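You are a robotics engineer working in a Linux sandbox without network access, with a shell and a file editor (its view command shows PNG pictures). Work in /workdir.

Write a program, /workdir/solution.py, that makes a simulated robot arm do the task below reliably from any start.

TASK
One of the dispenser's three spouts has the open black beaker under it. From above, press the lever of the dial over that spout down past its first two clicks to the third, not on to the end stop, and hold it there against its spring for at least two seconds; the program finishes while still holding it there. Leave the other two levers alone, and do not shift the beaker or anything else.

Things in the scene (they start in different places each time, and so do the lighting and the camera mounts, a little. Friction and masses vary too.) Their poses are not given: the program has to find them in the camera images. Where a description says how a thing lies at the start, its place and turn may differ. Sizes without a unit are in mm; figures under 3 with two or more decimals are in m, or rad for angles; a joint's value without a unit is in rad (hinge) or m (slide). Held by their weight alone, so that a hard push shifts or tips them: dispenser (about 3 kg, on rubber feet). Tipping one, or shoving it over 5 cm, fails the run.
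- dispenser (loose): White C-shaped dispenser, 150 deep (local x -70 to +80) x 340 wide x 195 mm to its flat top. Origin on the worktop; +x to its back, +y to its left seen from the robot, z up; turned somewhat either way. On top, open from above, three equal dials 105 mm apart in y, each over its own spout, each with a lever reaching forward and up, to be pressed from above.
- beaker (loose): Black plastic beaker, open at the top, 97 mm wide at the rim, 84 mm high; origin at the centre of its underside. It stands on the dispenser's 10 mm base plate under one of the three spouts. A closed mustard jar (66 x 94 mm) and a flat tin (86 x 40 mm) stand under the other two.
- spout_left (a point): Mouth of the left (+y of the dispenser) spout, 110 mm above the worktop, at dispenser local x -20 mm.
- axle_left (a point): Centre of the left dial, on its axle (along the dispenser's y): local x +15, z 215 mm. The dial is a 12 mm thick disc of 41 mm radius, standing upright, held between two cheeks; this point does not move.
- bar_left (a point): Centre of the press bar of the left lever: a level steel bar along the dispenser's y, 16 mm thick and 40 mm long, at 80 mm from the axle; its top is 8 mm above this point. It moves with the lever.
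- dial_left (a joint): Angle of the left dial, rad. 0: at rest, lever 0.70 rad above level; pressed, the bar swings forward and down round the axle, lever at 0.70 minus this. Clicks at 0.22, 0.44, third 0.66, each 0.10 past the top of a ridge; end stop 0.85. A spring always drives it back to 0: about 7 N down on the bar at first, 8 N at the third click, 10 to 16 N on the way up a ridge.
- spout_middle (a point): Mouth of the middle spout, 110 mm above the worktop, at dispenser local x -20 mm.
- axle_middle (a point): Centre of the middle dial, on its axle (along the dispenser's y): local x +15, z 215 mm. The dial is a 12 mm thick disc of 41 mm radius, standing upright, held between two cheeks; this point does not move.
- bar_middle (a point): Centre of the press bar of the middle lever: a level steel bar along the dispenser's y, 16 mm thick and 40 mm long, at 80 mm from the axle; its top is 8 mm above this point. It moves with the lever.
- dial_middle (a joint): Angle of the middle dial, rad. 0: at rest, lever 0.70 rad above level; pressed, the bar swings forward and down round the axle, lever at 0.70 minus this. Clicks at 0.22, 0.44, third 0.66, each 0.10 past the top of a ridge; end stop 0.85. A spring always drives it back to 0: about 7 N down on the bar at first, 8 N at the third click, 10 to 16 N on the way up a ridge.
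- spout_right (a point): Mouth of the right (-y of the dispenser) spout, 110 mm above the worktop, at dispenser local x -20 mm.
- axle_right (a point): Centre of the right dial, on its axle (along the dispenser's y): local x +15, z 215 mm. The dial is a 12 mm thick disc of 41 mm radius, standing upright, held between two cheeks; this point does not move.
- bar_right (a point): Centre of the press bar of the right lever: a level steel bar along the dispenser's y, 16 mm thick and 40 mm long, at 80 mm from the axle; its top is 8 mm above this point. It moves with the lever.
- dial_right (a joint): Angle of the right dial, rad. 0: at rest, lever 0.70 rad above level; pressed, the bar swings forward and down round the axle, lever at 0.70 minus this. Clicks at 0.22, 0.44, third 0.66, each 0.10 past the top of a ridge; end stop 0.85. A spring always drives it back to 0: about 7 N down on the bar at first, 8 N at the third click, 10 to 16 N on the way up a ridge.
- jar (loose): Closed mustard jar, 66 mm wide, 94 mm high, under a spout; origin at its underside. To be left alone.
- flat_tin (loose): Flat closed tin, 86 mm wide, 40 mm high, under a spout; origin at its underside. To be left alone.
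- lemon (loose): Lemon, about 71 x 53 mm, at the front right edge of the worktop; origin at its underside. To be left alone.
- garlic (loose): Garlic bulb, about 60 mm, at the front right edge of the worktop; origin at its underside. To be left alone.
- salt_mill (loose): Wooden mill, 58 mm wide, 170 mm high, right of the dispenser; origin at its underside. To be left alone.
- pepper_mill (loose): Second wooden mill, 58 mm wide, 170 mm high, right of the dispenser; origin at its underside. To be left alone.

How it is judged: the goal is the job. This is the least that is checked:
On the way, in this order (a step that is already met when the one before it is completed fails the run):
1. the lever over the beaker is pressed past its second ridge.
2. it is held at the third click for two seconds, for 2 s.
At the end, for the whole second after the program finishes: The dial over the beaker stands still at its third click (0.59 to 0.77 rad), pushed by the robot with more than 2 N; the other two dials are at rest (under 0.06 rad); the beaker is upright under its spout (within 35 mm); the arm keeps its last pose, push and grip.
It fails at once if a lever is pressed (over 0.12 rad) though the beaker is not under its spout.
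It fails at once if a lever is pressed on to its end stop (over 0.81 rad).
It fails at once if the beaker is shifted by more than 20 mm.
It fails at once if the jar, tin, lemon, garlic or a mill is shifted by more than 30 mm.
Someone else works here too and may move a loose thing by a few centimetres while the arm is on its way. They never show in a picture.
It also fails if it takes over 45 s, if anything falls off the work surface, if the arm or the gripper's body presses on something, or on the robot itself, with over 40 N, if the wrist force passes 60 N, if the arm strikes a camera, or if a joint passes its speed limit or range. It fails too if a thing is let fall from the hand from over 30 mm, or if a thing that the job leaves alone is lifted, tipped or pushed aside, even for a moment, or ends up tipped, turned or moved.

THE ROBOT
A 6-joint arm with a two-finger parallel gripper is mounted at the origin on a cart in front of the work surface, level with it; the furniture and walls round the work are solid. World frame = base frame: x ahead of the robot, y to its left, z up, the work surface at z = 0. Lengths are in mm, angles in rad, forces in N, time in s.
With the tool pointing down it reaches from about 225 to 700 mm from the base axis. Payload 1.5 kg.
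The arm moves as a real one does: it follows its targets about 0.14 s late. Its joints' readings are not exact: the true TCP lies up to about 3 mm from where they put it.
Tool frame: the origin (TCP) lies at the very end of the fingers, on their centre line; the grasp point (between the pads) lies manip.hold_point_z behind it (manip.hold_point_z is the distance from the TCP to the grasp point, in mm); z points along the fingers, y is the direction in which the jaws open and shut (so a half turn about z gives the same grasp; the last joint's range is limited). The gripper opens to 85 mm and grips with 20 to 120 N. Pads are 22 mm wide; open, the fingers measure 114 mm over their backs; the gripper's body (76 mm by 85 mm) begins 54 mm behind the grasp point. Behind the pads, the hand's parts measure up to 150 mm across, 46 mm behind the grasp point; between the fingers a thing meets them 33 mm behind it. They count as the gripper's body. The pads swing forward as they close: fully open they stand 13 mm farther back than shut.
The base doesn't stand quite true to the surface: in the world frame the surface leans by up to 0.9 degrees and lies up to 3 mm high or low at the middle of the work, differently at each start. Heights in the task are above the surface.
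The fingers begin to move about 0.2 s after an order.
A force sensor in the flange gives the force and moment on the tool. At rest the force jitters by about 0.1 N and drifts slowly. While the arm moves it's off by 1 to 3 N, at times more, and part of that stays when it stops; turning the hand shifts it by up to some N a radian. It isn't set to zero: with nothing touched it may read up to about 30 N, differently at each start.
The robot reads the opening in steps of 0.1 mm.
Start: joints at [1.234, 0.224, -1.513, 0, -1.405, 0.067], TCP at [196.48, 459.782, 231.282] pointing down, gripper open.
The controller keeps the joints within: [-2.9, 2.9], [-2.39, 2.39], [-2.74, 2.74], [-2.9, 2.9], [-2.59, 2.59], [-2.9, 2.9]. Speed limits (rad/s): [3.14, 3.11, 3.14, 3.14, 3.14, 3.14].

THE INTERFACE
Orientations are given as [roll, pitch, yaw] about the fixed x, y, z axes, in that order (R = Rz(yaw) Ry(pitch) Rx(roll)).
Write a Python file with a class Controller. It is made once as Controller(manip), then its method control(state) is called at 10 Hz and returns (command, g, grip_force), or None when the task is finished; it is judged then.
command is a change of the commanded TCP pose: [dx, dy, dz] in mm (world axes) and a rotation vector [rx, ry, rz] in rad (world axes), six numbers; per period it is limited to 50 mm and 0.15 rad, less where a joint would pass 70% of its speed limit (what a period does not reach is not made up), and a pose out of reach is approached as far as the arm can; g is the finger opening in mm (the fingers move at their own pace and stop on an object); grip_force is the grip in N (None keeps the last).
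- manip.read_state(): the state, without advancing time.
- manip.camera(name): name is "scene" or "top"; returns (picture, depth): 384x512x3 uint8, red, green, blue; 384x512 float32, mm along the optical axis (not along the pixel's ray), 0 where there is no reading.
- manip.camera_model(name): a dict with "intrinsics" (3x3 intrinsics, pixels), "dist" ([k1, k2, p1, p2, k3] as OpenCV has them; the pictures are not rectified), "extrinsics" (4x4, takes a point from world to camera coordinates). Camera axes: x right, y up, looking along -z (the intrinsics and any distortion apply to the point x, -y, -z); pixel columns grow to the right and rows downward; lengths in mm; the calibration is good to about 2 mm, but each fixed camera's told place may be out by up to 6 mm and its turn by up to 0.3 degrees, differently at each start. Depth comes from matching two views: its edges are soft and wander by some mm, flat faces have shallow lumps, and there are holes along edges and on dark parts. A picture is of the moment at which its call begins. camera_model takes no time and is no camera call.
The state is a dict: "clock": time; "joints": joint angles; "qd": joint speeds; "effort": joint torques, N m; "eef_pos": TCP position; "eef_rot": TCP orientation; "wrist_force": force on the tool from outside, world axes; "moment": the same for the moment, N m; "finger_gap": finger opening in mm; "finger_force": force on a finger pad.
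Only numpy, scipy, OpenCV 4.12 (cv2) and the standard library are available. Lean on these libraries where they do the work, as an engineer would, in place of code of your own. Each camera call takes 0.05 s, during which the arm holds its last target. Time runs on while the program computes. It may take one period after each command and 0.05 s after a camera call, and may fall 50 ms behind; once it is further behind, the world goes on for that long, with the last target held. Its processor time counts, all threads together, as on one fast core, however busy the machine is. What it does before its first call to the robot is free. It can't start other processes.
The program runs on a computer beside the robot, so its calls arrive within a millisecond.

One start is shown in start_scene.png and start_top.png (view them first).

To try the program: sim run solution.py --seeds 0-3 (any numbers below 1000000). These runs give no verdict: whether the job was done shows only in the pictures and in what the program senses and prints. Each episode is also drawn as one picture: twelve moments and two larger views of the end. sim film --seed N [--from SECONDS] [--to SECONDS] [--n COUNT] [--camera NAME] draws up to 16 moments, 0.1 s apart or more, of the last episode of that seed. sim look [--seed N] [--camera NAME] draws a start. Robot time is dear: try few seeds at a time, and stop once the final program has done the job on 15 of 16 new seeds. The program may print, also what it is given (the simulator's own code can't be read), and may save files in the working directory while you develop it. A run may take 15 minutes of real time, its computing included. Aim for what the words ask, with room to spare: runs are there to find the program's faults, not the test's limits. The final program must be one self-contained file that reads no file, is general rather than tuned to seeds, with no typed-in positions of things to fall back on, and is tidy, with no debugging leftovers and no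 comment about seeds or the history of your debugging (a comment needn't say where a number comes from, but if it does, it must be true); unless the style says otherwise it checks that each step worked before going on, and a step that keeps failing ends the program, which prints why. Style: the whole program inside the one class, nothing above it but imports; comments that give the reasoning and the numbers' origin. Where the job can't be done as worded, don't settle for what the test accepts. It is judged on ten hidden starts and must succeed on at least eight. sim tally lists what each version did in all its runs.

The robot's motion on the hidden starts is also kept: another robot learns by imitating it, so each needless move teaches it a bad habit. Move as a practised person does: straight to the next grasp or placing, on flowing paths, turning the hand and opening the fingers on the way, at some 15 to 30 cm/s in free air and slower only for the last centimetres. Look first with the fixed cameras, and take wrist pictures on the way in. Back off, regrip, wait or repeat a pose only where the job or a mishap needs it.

View /workdir/start_scene.png

View /workdir/start_top.png

```bash
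cd /workdir; ls -la; sim --help; sim run --help; sim look --help; sim film --help; python3 -c "import matplotlib; print(1)"; nproc
```

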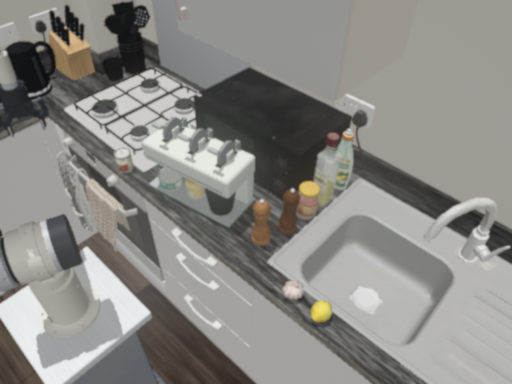

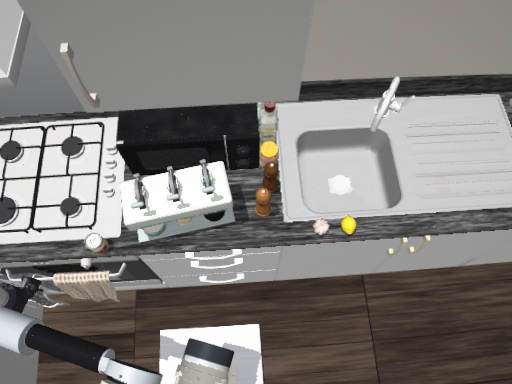

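```text
total 500
drwxr-xr-x  3 agent agent   4096 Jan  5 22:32 .
drwxr-xr-x 23 root  root    4096 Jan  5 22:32 ..
drwxr-xr-x  2 agent agent   4096 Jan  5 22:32 pics
-rw-r--r--  1 agent agent 230032 Jan  1  1970 start_scene.png
-rw-r--r--  1 agent agent 262538 Jan  1  1970 start_top.png
usage: sim [-h] {run,look,film,tally} ...

positional arguments:
  {run,look,film,tally}

options:
  -h, --help            show this help message and exit
usage: sim run [-h] [--seeds SEEDS] [--film] program

positional arguments:
  program

options:
  -h, --help     show this help message and exit
  --seeds SEEDS
  --film
usage: sim look [-h] [--seed SEED] [--camera CAMERA]

options:
  -h, --help       show this help message and exit
  --seed SEED
  --camera CAMERA
usage: sim film [-h] [--seed SEED] [--from START] [--to STOP] [--n N]
                [--camera CAMERA]

options:
  -h, --help       show this help message and exit
  --seed SEED
  --from START
  --to STOP
  --n N
  --camera CAMERA
4
Traceback (most recent call last):
  File "<string>", line 1, in <module>
    import matplotlib; print(1)
    ^^^^^^^^^^^^^^^^^
ModuleNotFoundError: No module named 'matplotlib'
```

```bash
cd /workdir; mkdir -p data; cat > cap.py <<'E'
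import numpy as np, pickle, time, os
class Controller:
    def __init__(s, manip): s.m=manip
    def control(s, st):
        d={'state':st,'hp':s.m.hold_point_z}
        for n in ('scene','top'):
            d[n]=[s.m.camera(n) for i in range(3)]; d[n+'_m']=s.m.camera_model(n)
        f='data/cap_%d.pkl'%time.time_ns()
        pickle.dump(d,open(f,'wb')); print(f, s.m.hold_point_z, [a for a in dir(s.m) if a[0]!='_'])
        print(st); print(d['scene_m'],d['top_m'])
        return None
E
sim run cap.py --seeds 0-5; ls data pics
```

```text
seed 0: ran (1.6 s)
  peaks (forces smoothed over 0.04 s; joint_speed as a share of its limit): {'wrist_N': 0.03, 'joint_speed': 0.0}
  printed:
    data/cap_1799188383907378846.pkl 18.700000000000003 ['Unreachable', 'camera', 'camera_model', 'hold_point_z', 'read_state']
    {'clock': 0.0, 'joints': array([ 1.23359958e+00,  2.24365106e-01, -1.51386740e+00,  1.14113527e-04,
           -1.40459655e+00,  6.65946819e-02]), 'qd': array([ 0.00095051, -0.00021004, -0.00166494, -0.00126619, -0.00019395,
            0.00020316]), 'effort': array([-3.22816195e-02, -1.84514652e+01,  1.69275488e+01, -5.84074806e-01,
           -1.89938608e-02,  1.36285991e-03]), 'eef_pos': array([196.35823851, 459.5387694 , 230.71495367]), 'eef_rot': array([-3.14156266e+00,  1.24115218e-03,  1.16698597e+00]), 'wrist_force': array([  3.30312194,   6.04017181, -10.09761254]), 'moment': array([ 0.14450626, -0.19025411, -0.0655223 ]), 'finger_force': 0.0, 'finger_gap': 85.37400000000001}
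    {'intrinsics': array([[414.80889692,   0.        , 250.25411822],
           [  0.        , 414.80889692, 191.07598052],
           [  0.        ,   0.        ,   1.        ]]), 'dist': array([-0.0825416,  0.       ,  0.       ,  0.       ,  0.       ]), 'extrinsics': array([[ 6.66317444e-01, -7.45027535e-01, -3.09036579e-02,
            -4.83860426e+02],
           [ 5.45581237e-01,  4.58853038e-01,  7.01280973e-01,
            -3.26680565e+02],
           [-5.08293397e-01, -4.84136202e-01,  7.12214828e-01,
            -1.10232737e+03],
           [ 0.00000000e+00,  0.00000000e+00,  0.00000000e+00,
             1.00000000e+00]])} {'intrinsics': array([[418.43386009,   0.        , 257.17477059],
           [  0.        , 418.43386009, 190.72639426],
           [  0.        ,   0.        ,   1.        ]]), 'dist': array([-0.0793787,  0.       ,  0.       ,  0.       ,  0.       ]), 'extrinsics': array([[-7.43551242e-02, -9.97215317e-01, -5.73825209e-03,
            -1.10141781e+02],
           [ 9.05464051e-01, -6.99227721e-02,  4.18623528e-01,
            -5.89593859e+02],
           [-4.17859028e-01,  2.59310234e-02,  9.08141737e-01,
            -1.23389201e+03],
           [ 0.00000000e+00,  0.00000000e+00,  0.00000000e+00,
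             1.00000000e+00]])}
seed 1: ran (1.6 s)
  peaks (forces smoothed over 0.04 s; joint_speed as a share of its limit): {'wrist_N': 0.02, 'joint_speed': 0.0}
  printed:
    data/cap_1799188383884474347.pkl 18.700000000000003 ['Unreachable', 'camera', 'camera_model', 'hold_point_z', 'read_state']
    {'clock': 0.0, 'joints': array([ 1.23361289e+00,  2.24360253e-01, -1.51387411e+00,  1.15196812e-04,
           -1.40460076e+00,  6.66015055e-02]), 'qd': array([-0.00018174,  0.00048735, -0.0015391 , -0.00022583,  0.00271307,
            0.00125908]), 'effort': array([-2.33258115e-01, -1.82025518e+01,  1.70030907e+01, -6.01309685e-01,
            1.02098058e-02,  3.19685440e-03]), 'eef_pos': array([196.35058807, 459.53799635, 230.71451297]), 'eef_rot': array([-3.14156201e+00,  1.24728240e-03,  1.16699228e+00]), 'wrist_force': array([ 0.8142705 , -5.9781774 , -2.60973922]), 'moment': array([-0.05471471,  0.03000548, -0.07056795]), 'finger_force': 0.0, 'finger_gap': 85.37400000000001}
    {'intrinsics': array([[414.80889692,   0.        , 250.25411822],
           [  0.        , 414.80889692, 191.07598052],
           [  0.        ,   0.        ,   1.        ]]), 'dist': array([-0.0825416,  0.       ,  0.       ,  0.       ,  0.       ]), 'extrinsics': array([[ 6.74475865e-01, -7.38214027e-01, -1.10615418e-02,
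            -4.96812865e+02],
           [ 5.34014375e-01,  4.77451655e-01,  6.97759675e-01,
            -3.46885491e+02],
           [-5.09814628e-01, -4.76529083e-01,  7.16246520e-01,
            -1.08190713e+03],
           [ 0.00000000e+00,  0.00000000e+00,  0.00000000e+00,
             1.00000000e+00]])} {'intrinsics': array([[418.43386009,   0.        , 257.17477059],
           [  0.        , 418.43386009, 190.72639426],
           [  0.        ,   0.        ,   1.        ]]), 'dist': array([-0.0793787,  0.       ,  0.       ,  0.       ,  0.       ]), 'extrinsics': array([[-1.20601981e-01, -9.92663005e-01, -8.67871129e-03,
            -1.01332975e+02],
           [ 9.14832598e-01, -1.14531787e-01,  3.87251581e-01,
            -5.66349979e+02],
           [-3.85404307e-01,  3.87637398e-02,  9.21933237e-01,
            -1.24409829e+03],
           [ 0.00000000e+00,  0.00000000e+00,  0.00000000e+00,
             1.00000000e+00]])}
seed 2: ran (1.6 s)
  peaks (forces smoothed over 0.04 s; joint_speed as a share of its limit): {'wrist_N': 0.02, 'joint_speed': 0.0}
  printed:
    data/cap_1799188386429158165.pkl 18.700000000000003 ['Unreachable', 'camera', 'camera_model', 'hold_point_z', 'read_state']
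    {'clock': 0.0, 'joints': array([ 1.23360304e+00,  2.24368994e-01, -1.51386861e+00,  1.13116303e-04,
           -1.40459770e+00,  6.66030020e-02]), 'qd': array([-6.83326507e-04, -6.37656686e-04,  1.70483292e-03,  7.24621510e-04,
           -1.81141395e-05, -1.28665376e-03]), 'effort': array([ 1.24611573e-02, -1.85164953e+01,  1.69101421e+01, -5.79790260e-01,
           -2.44830863e-02, -2.47222574e-03]), 'eef_pos': array([196.35663009, 459.53847407, 230.71255398]), 'eef_rot': array([-3.14156407e+00,  1.24732213e-03,  1.16698127e+00]), 'wrist_force': array([-0.24972335, -2.09725637, -8.72402088]), 'moment': array([ 0.08125916,  0.11664991, -0.0289899 ]), 'finger_force': 0.0, 'finger_gap': 85.37400000000001}
    {'intrinsics': array([[414.80889692,   0.        , 250.25411822],
           [  0.        , 414.80889692, 191.07598052],
           [  0.        ,   0.        ,   1.        ]]), 'dist': array([-0.0825416,  0.       ,  0.       ,  0.       ,  0.       ]), 'extrinsics': array([[ 6.78869979e-01, -7.34245992e-01, -4.28658015e-03,
            -4.98291471e+02],
           [ 5.23612429e-01,  4.80012985e-01,  7.03859047e-01,
            -3.11342053e+02],
           [-5.14748070e-01, -4.80073283e-01,  7.10326733e-01,
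            -1.10452145e+03],
           [ 0.00000000e+00,  0.00000000e+00,  0.00000000e+00,
             1.00000000e+00]])} {'intrinsics': array([[418.43386009,   0.        , 257.17477059],
           [  0.        , 418.43386009, 190.72639426],
           [  0.        ,   0.        ,   1.        ]]), 'dist': array([-0.0793787,  0.       ,  0.       ,  0.       ,  0.       ]), 'extrinsics': array([[-9.83362947e-02, -9.94854136e-01, -2.43971715e-02,
            -1.06542864e+02],
           [ 9.05604324e-01, -9.96243307e-02,  4.12256961e-01,
            -5.78278762e+02],
           [-4.12566094e-01,  1.84456379e-02,  9.10740894e-01,
            -1.26309108e+03],
           [ 0.00000000e+00,  0.00000000e+00,  0.00000000e+00,
             1.00000000e+00]])}
seed 3: ran (1.6 s)
  peaks (forces smoothed over 0.04 s; joint_speed as a share of its limit): {'wrist_N': 0.02, 'joint_speed': 0.0}
  printed:
    data/cap_1799188383674681030.pkl 18.700000000000003 ['Unreachable', 'camera', 'camera_model', 'hold_point_z', 'read_state']
    {'clock': 0.0, 'joints': array([ 1.23358765e+00,  2.24367485e-01, -1.51387143e+00,  1.07748539e-04,
           -1.40459203e+00,  6.66000376e-02]), 'qd': array([-8.52094119e-04,  7.60832930e-04,  1.65100877e-04,  9.67273816e-04,
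            5.72258279e-05, -8.82760808e-04]), 'effort': array([ 2.56288414e-01, -2.55500926e+01,  1.26348000e+01, -5.49332415e-01,
           -2.06639987e-02, -5.22349343e-04]), 'eef_pos': array([196.36549814, 459.5356352 , 230.71236546]), 'eef_rot': array([-3.14156906e+00,  1.24261842e-03,  1.16696973e+00]), 'wrist_force': array([2.91785229, 0.13940585, 0.56769703]), 'moment': array([-0.00192661, -0.03885373, -0.01325441]), 'finger_force': 0.0, 'finger_gap': 85.37400000000001}
    {'intrinsics': array([[414.80889692,   0.        , 250.25411822],
           [  0.        , 414.80889692, 191.07598052],
           [  0.        ,   0.        ,   1.        ]]), 'dist': array([-0.0825416,  0.       ,  0.       ,  0.       ,  0.       ]), 'extrinsics': array([[ 7.04951563e-01, -7.08734295e-01,  2.71844031e-02,
            -4.94398627e+02],
           [ 4.84355333e-01,  5.09061319e-01,  7.11517031e-01,
            -3.06662839e+02],
           [-5.18115050e-01, -4.88418133e-01,  7.02142808e-01,
            -1.09453521e+03],
           [ 0.00000000e+00,  0.00000000e+00,  0.00000000e+00,
             1.00000000e+00]])} {'intrinsics': array([[418.43386009,   0.        , 257.17477059],
           [  0.        , 418.43386009, 190.72639426],
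           [  0.        ,   0.        ,   1.        ]]), 'dist': array([-0.0793787,  0.       ,  0.       ,  0.       ,  0.       ]), 'extrinsics': array([[-7.16692623e-02, -9.97403862e-01, -7.00377473e-03,
            -1.22972673e+02],
           [ 9.06734706e-01, -6.80765069e-02,  4.16170352e-01,
            -5.71550710e+02],
           [-4.15566709e-01,  2.34760565e-02,  9.09259691e-01,
            -1.24872317e+03],
           [ 0.00000000e+00,  0.00000000e+00,  0.00000000e+00,
             1.00000000e+00]])}
seed 4: ran (1.6 s)
  peaks (forces smoothed over 0.04 s; joint_speed as a share of its limit): {'wrist_N': 0.02, 'joint_speed': 0.0}
  printed:
    data/cap_1799188392817207885.pkl 18.700000000000003 ['Unreachable', 'camera', 'camera_model', 'hold_point_z', 'read_state']
    {'clock': 0.0, 'joints': array([ 1.23360951e+00,  2.24360156e-01, -1.51387345e+00,  1.17660419e-04,
           -1.40460040e+00,  6.65998592e-02]), 'qd': array([-5.26691222e-05,  5.04724234e-04, -8.45308118e-04, -1.16680606e-03,
           -2.87601165e-04,  4.98704353e-04]), 'effort': array([-1.57625054e-01, -1.81989686e+01,  1.70039678e+01, -5.92748022e-01,
            4.57510929e-03, -1.92755660e-03]), 'eef_pos': array([196.35154936, 459.53790851, 230.71472678]), 'eef_rot': array([-3.14155951e+00,  1.24632286e-03,  1.16699014e+00]), 'wrist_force': array([-7.43327943, -0.75919245, -2.16942638]), 'moment': array([ 0.00270749,  0.22892875, -0.07398541]), 'finger_force': 0.0, 'finger_gap': 85.37400000000001}
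    {'intrinsics': array([[414.80889692,   0.        , 250.25411822],
           [  0.        , 414.80889692, 191.07598052],
           [  0.        ,   0.        ,   1.        ]]), 'dist': array([-0.0825416,  0.       ,  0.       ,  0.       ,  0.       ]), 'extrinsics': array([[ 6.72772708e-01, -7.39848035e-01, -1.32976322e-03,
            -4.98099081e+02],
           [ 5.44662768e-01,  4.94065109e-01,  6.77674064e-01,
            -3.28728752e+02],
           [-5.00718835e-01, -4.56644888e-01,  7.35361200e-01,
            -1.10564693e+03],
           [ 0.00000000e+00,  0.00000000e+00,  0.00000000e+00,
             1.00000000e+00]])} {'intrinsics': array([[418.43386009,   0.        , 257.17477059],
           [  0.        , 418.43386009, 190.72639426],
           [  0.        ,   0.        ,   1.        ]]), 'dist': array([-0.0793787,  0.       ,  0.       ,  0.       ,  0.       ]), 'extrinsics': array([[-1.22591248e-01, -9.92424523e-01, -8.05927004e-03,
            -1.01775487e+02],
           [ 9.03494093e-01, -1.14958975e-01,  4.12895699e-01,
            -5.97602361e+02],
           [-4.10694302e-01,  4.33358960e-02,  9.10742659e-01,
            -1.22668820e+03],
           [ 0.00000000e+00,  0.00000000e+00,  0.00000000e+00,
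             1.00000000e+00]])}
seed 5: ran (1.6 s)
  peaks (forces smoothed over 0.04 s; joint_speed as a share of its limit): {'wrist_N': 0.02, 'joint_speed': 0.0}
  printed:
    data/cap_1799188392792905066.pkl 18.700000000000003 ['Unreachable', 'camera', 'camera_model', 'hold_point_z', 'read_state']
    {'clock': 0.0, 'joints': array([ 1.23360430e+00,  2.24367130e-01, -1.51386964e+00,  1.10283003e-04,
           -1.40459343e+00,  6.65966458e-02]), 'qd': array([ 5.07146777e-04,  1.73207775e-03,  9.97184934e-06, -1.33499348e-03,
           -4.61360370e-05,  3.78212887e-04]), 'effort': array([-4.99553808e-02, -2.56367048e+01,  1.68973748e+01, -5.83763824e-01,
           -3.12904916e-02,  1.60788910e-03]), 'eef_pos': array([196.35719855, 459.53938463, 230.71317719]), 'eef_rot': array([-3.14156651e+00,  1.24204089e-03,  1.16698936e+00]), 'wrist_force': array([ 1.25388508, -7.05776651, -1.42640151]), 'moment': array([-0.43171377, -0.13785333,  0.29193407]), 'finger_force': 0.0, 'finger_gap': 85.37400000000001}
    {'intrinsics': array([[414.80889692,   0.        , 250.25411822],
           [  0.        , 414.80889692, 191.07598052],
           [  0.        ,   0.        ,   1.        ]]), 'dist': array([-0.0825416,  0.       ,  0.       ,  0.       ,  0.       ]), 'extrinsics': array([[ 6.58807070e-01, -7.52054529e-01, -1.96781487e-02,
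            -4.87990430e+02],
           [ 5.31196415e-01,  4.46492443e-01,  7.20051989e-01,
            -3.66226779e+02],
           [-5.32732215e-01, -4.84828303e-01,  6.93641048e-01,
            -1.06767187e+03],
           [ 0.00000000e+00,  0.00000000e+00,  0.00000000e+00,
             1.00000000e+00]])} {'intrinsics': array([[418.43386009,   0.        , 257.17477059],
           [  0.        , 418.43386009, 190.72639426],
           [  0.        ,   0.        ,   1.        ]]), 'dist': array([-0.0793787,  0.       ,  0.       ,  0.       ,  0.       ]), 'extrinsics': array([[-9.83859585e-02, -9.94953889e-01, -1.96713494e-02,
            -1.11194991e+02],
           [ 9.01113218e-01, -9.74596000e-02,  4.22488574e-01,
            -5.86563772e+02],
           [-4.22273811e-01,  2.38408303e-02,  9.06154757e-01,
            -1.25778184e+03],
           [ 0.00000000e+00,  0.00000000e+00,  0.00000000e+00,
             1.00000000e+00]])}
6 run
data:
cap_1799188383674681030.pkl
cap_1799188383884474347.pkl
cap_1799188383907378846.pkl
cap_1799188386429158165.pkl
cap_1799188392792905066.pkl
cap_1799188392817207885.pkl

pics:
```

```bash
cd /workdir/data; mv cap_*907378846.pkl s0.pkl; mv cap_*884474347.pkl s1.pkl; mv cap_*429158165.pkl s2.pkl; mv cap_*674681030.pkl s3.pkl; mv cap_*817207885.pkl s4.pkl; mv cap_*792905066.pkl s5.pkl; cd ..
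cat > u.py <<'E'
import numpy as np, pickle, cv2
def load(i): return pickle.load(open(f'data/s{i}.pkl','rb'))
def cloud(dep,m):
    v,u=np.mgrid[:384,:512]
    n=cv2.undistortPoints(np.stack([u,v],-1).reshape(-1,1,2).astype(float),m['intrinsics'],m['dist']).reshape(384,512,2)
    pc=np.stack([n[...,0]*dep,-n[...,1]*dep,-dep],-1)
    T=np.linalg.inv(m['extrinsics']); P=pc@T[:3,:3].T+T[:3,3]; P[dep<=0]=np.nan
    return P
def proj(P,m):
    c=(np.asarray(P,float).reshape(-1,3)@m['extrinsics'][:3,:3].T+m['extrinsics'][:3,3])*[1,-1,-1]
    return cv2.projectPoints(c,np.zeros(3),np.zeros(3),m['intrinsics'],m['dist'])[0].reshape(-1,2)
E
cat > v1.py <<'E'
from u import *
rows=[]
for i in range(6):
    d=load(i); r=[]
    for n,(x,y) in (('top',(100,135)),('scene',(115,105))):
        im,dep=d[n][0]; P=cloud(dep,d[n+'_m'])
        if i==0: print(np.linalg.inv(d[n+'_m']['extrinsics'])[:3,3]); a,b=d[n][0][1],d[n][1][1]; ok=(a>0)&(b>0); print(np.std((a-b)[ok]),np.median(abs(a-b)[ok]), np.std(d[n][0][0].astype(float)-d[n][1][0]))
        z=cv2.applyColorMap(np.clip(np.nan_to_num(P[...,2])/290*255,0,255).astype('u1'),cv2.COLORMAP_TURBO); z[dep<=0]=0
        for a in (im[...,::-1],z): r.append(cv2.resize(a[y:y+120,x:x+160],None,fx=3,fy=3,interpolation=cv2.INTER_NEAREST))
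    rows.append(np.hstack(r))
cv2.imwrite('a.png',np.vstack(rows[:3]));cv2.imwrite('b.png',np.vstack(rows[3:]))
d=load(0)
cv2.imwrite('c.png',np.vstack([cv2.resize(d[n][0][0][y:y+100,x:x+140,::-1],None,fx=8,fy=8,interpolation=cv2.INTER_CUBIC) for n,(x,y) in (('top',(110,145)),('scene',(130,115)))]))
E
python3 v1.py
```

View /workdir/a.png

View /workdir/b.png

View /workdir/c.png

```text
[  10.07352159 -119.0650259  1366.73467324]
6.949481 3.3928223 1.244053230891166
[ -59.67029549 -744.26755689  999.23570697]
6.6637564 2.9224854 0.5831173536061736
```

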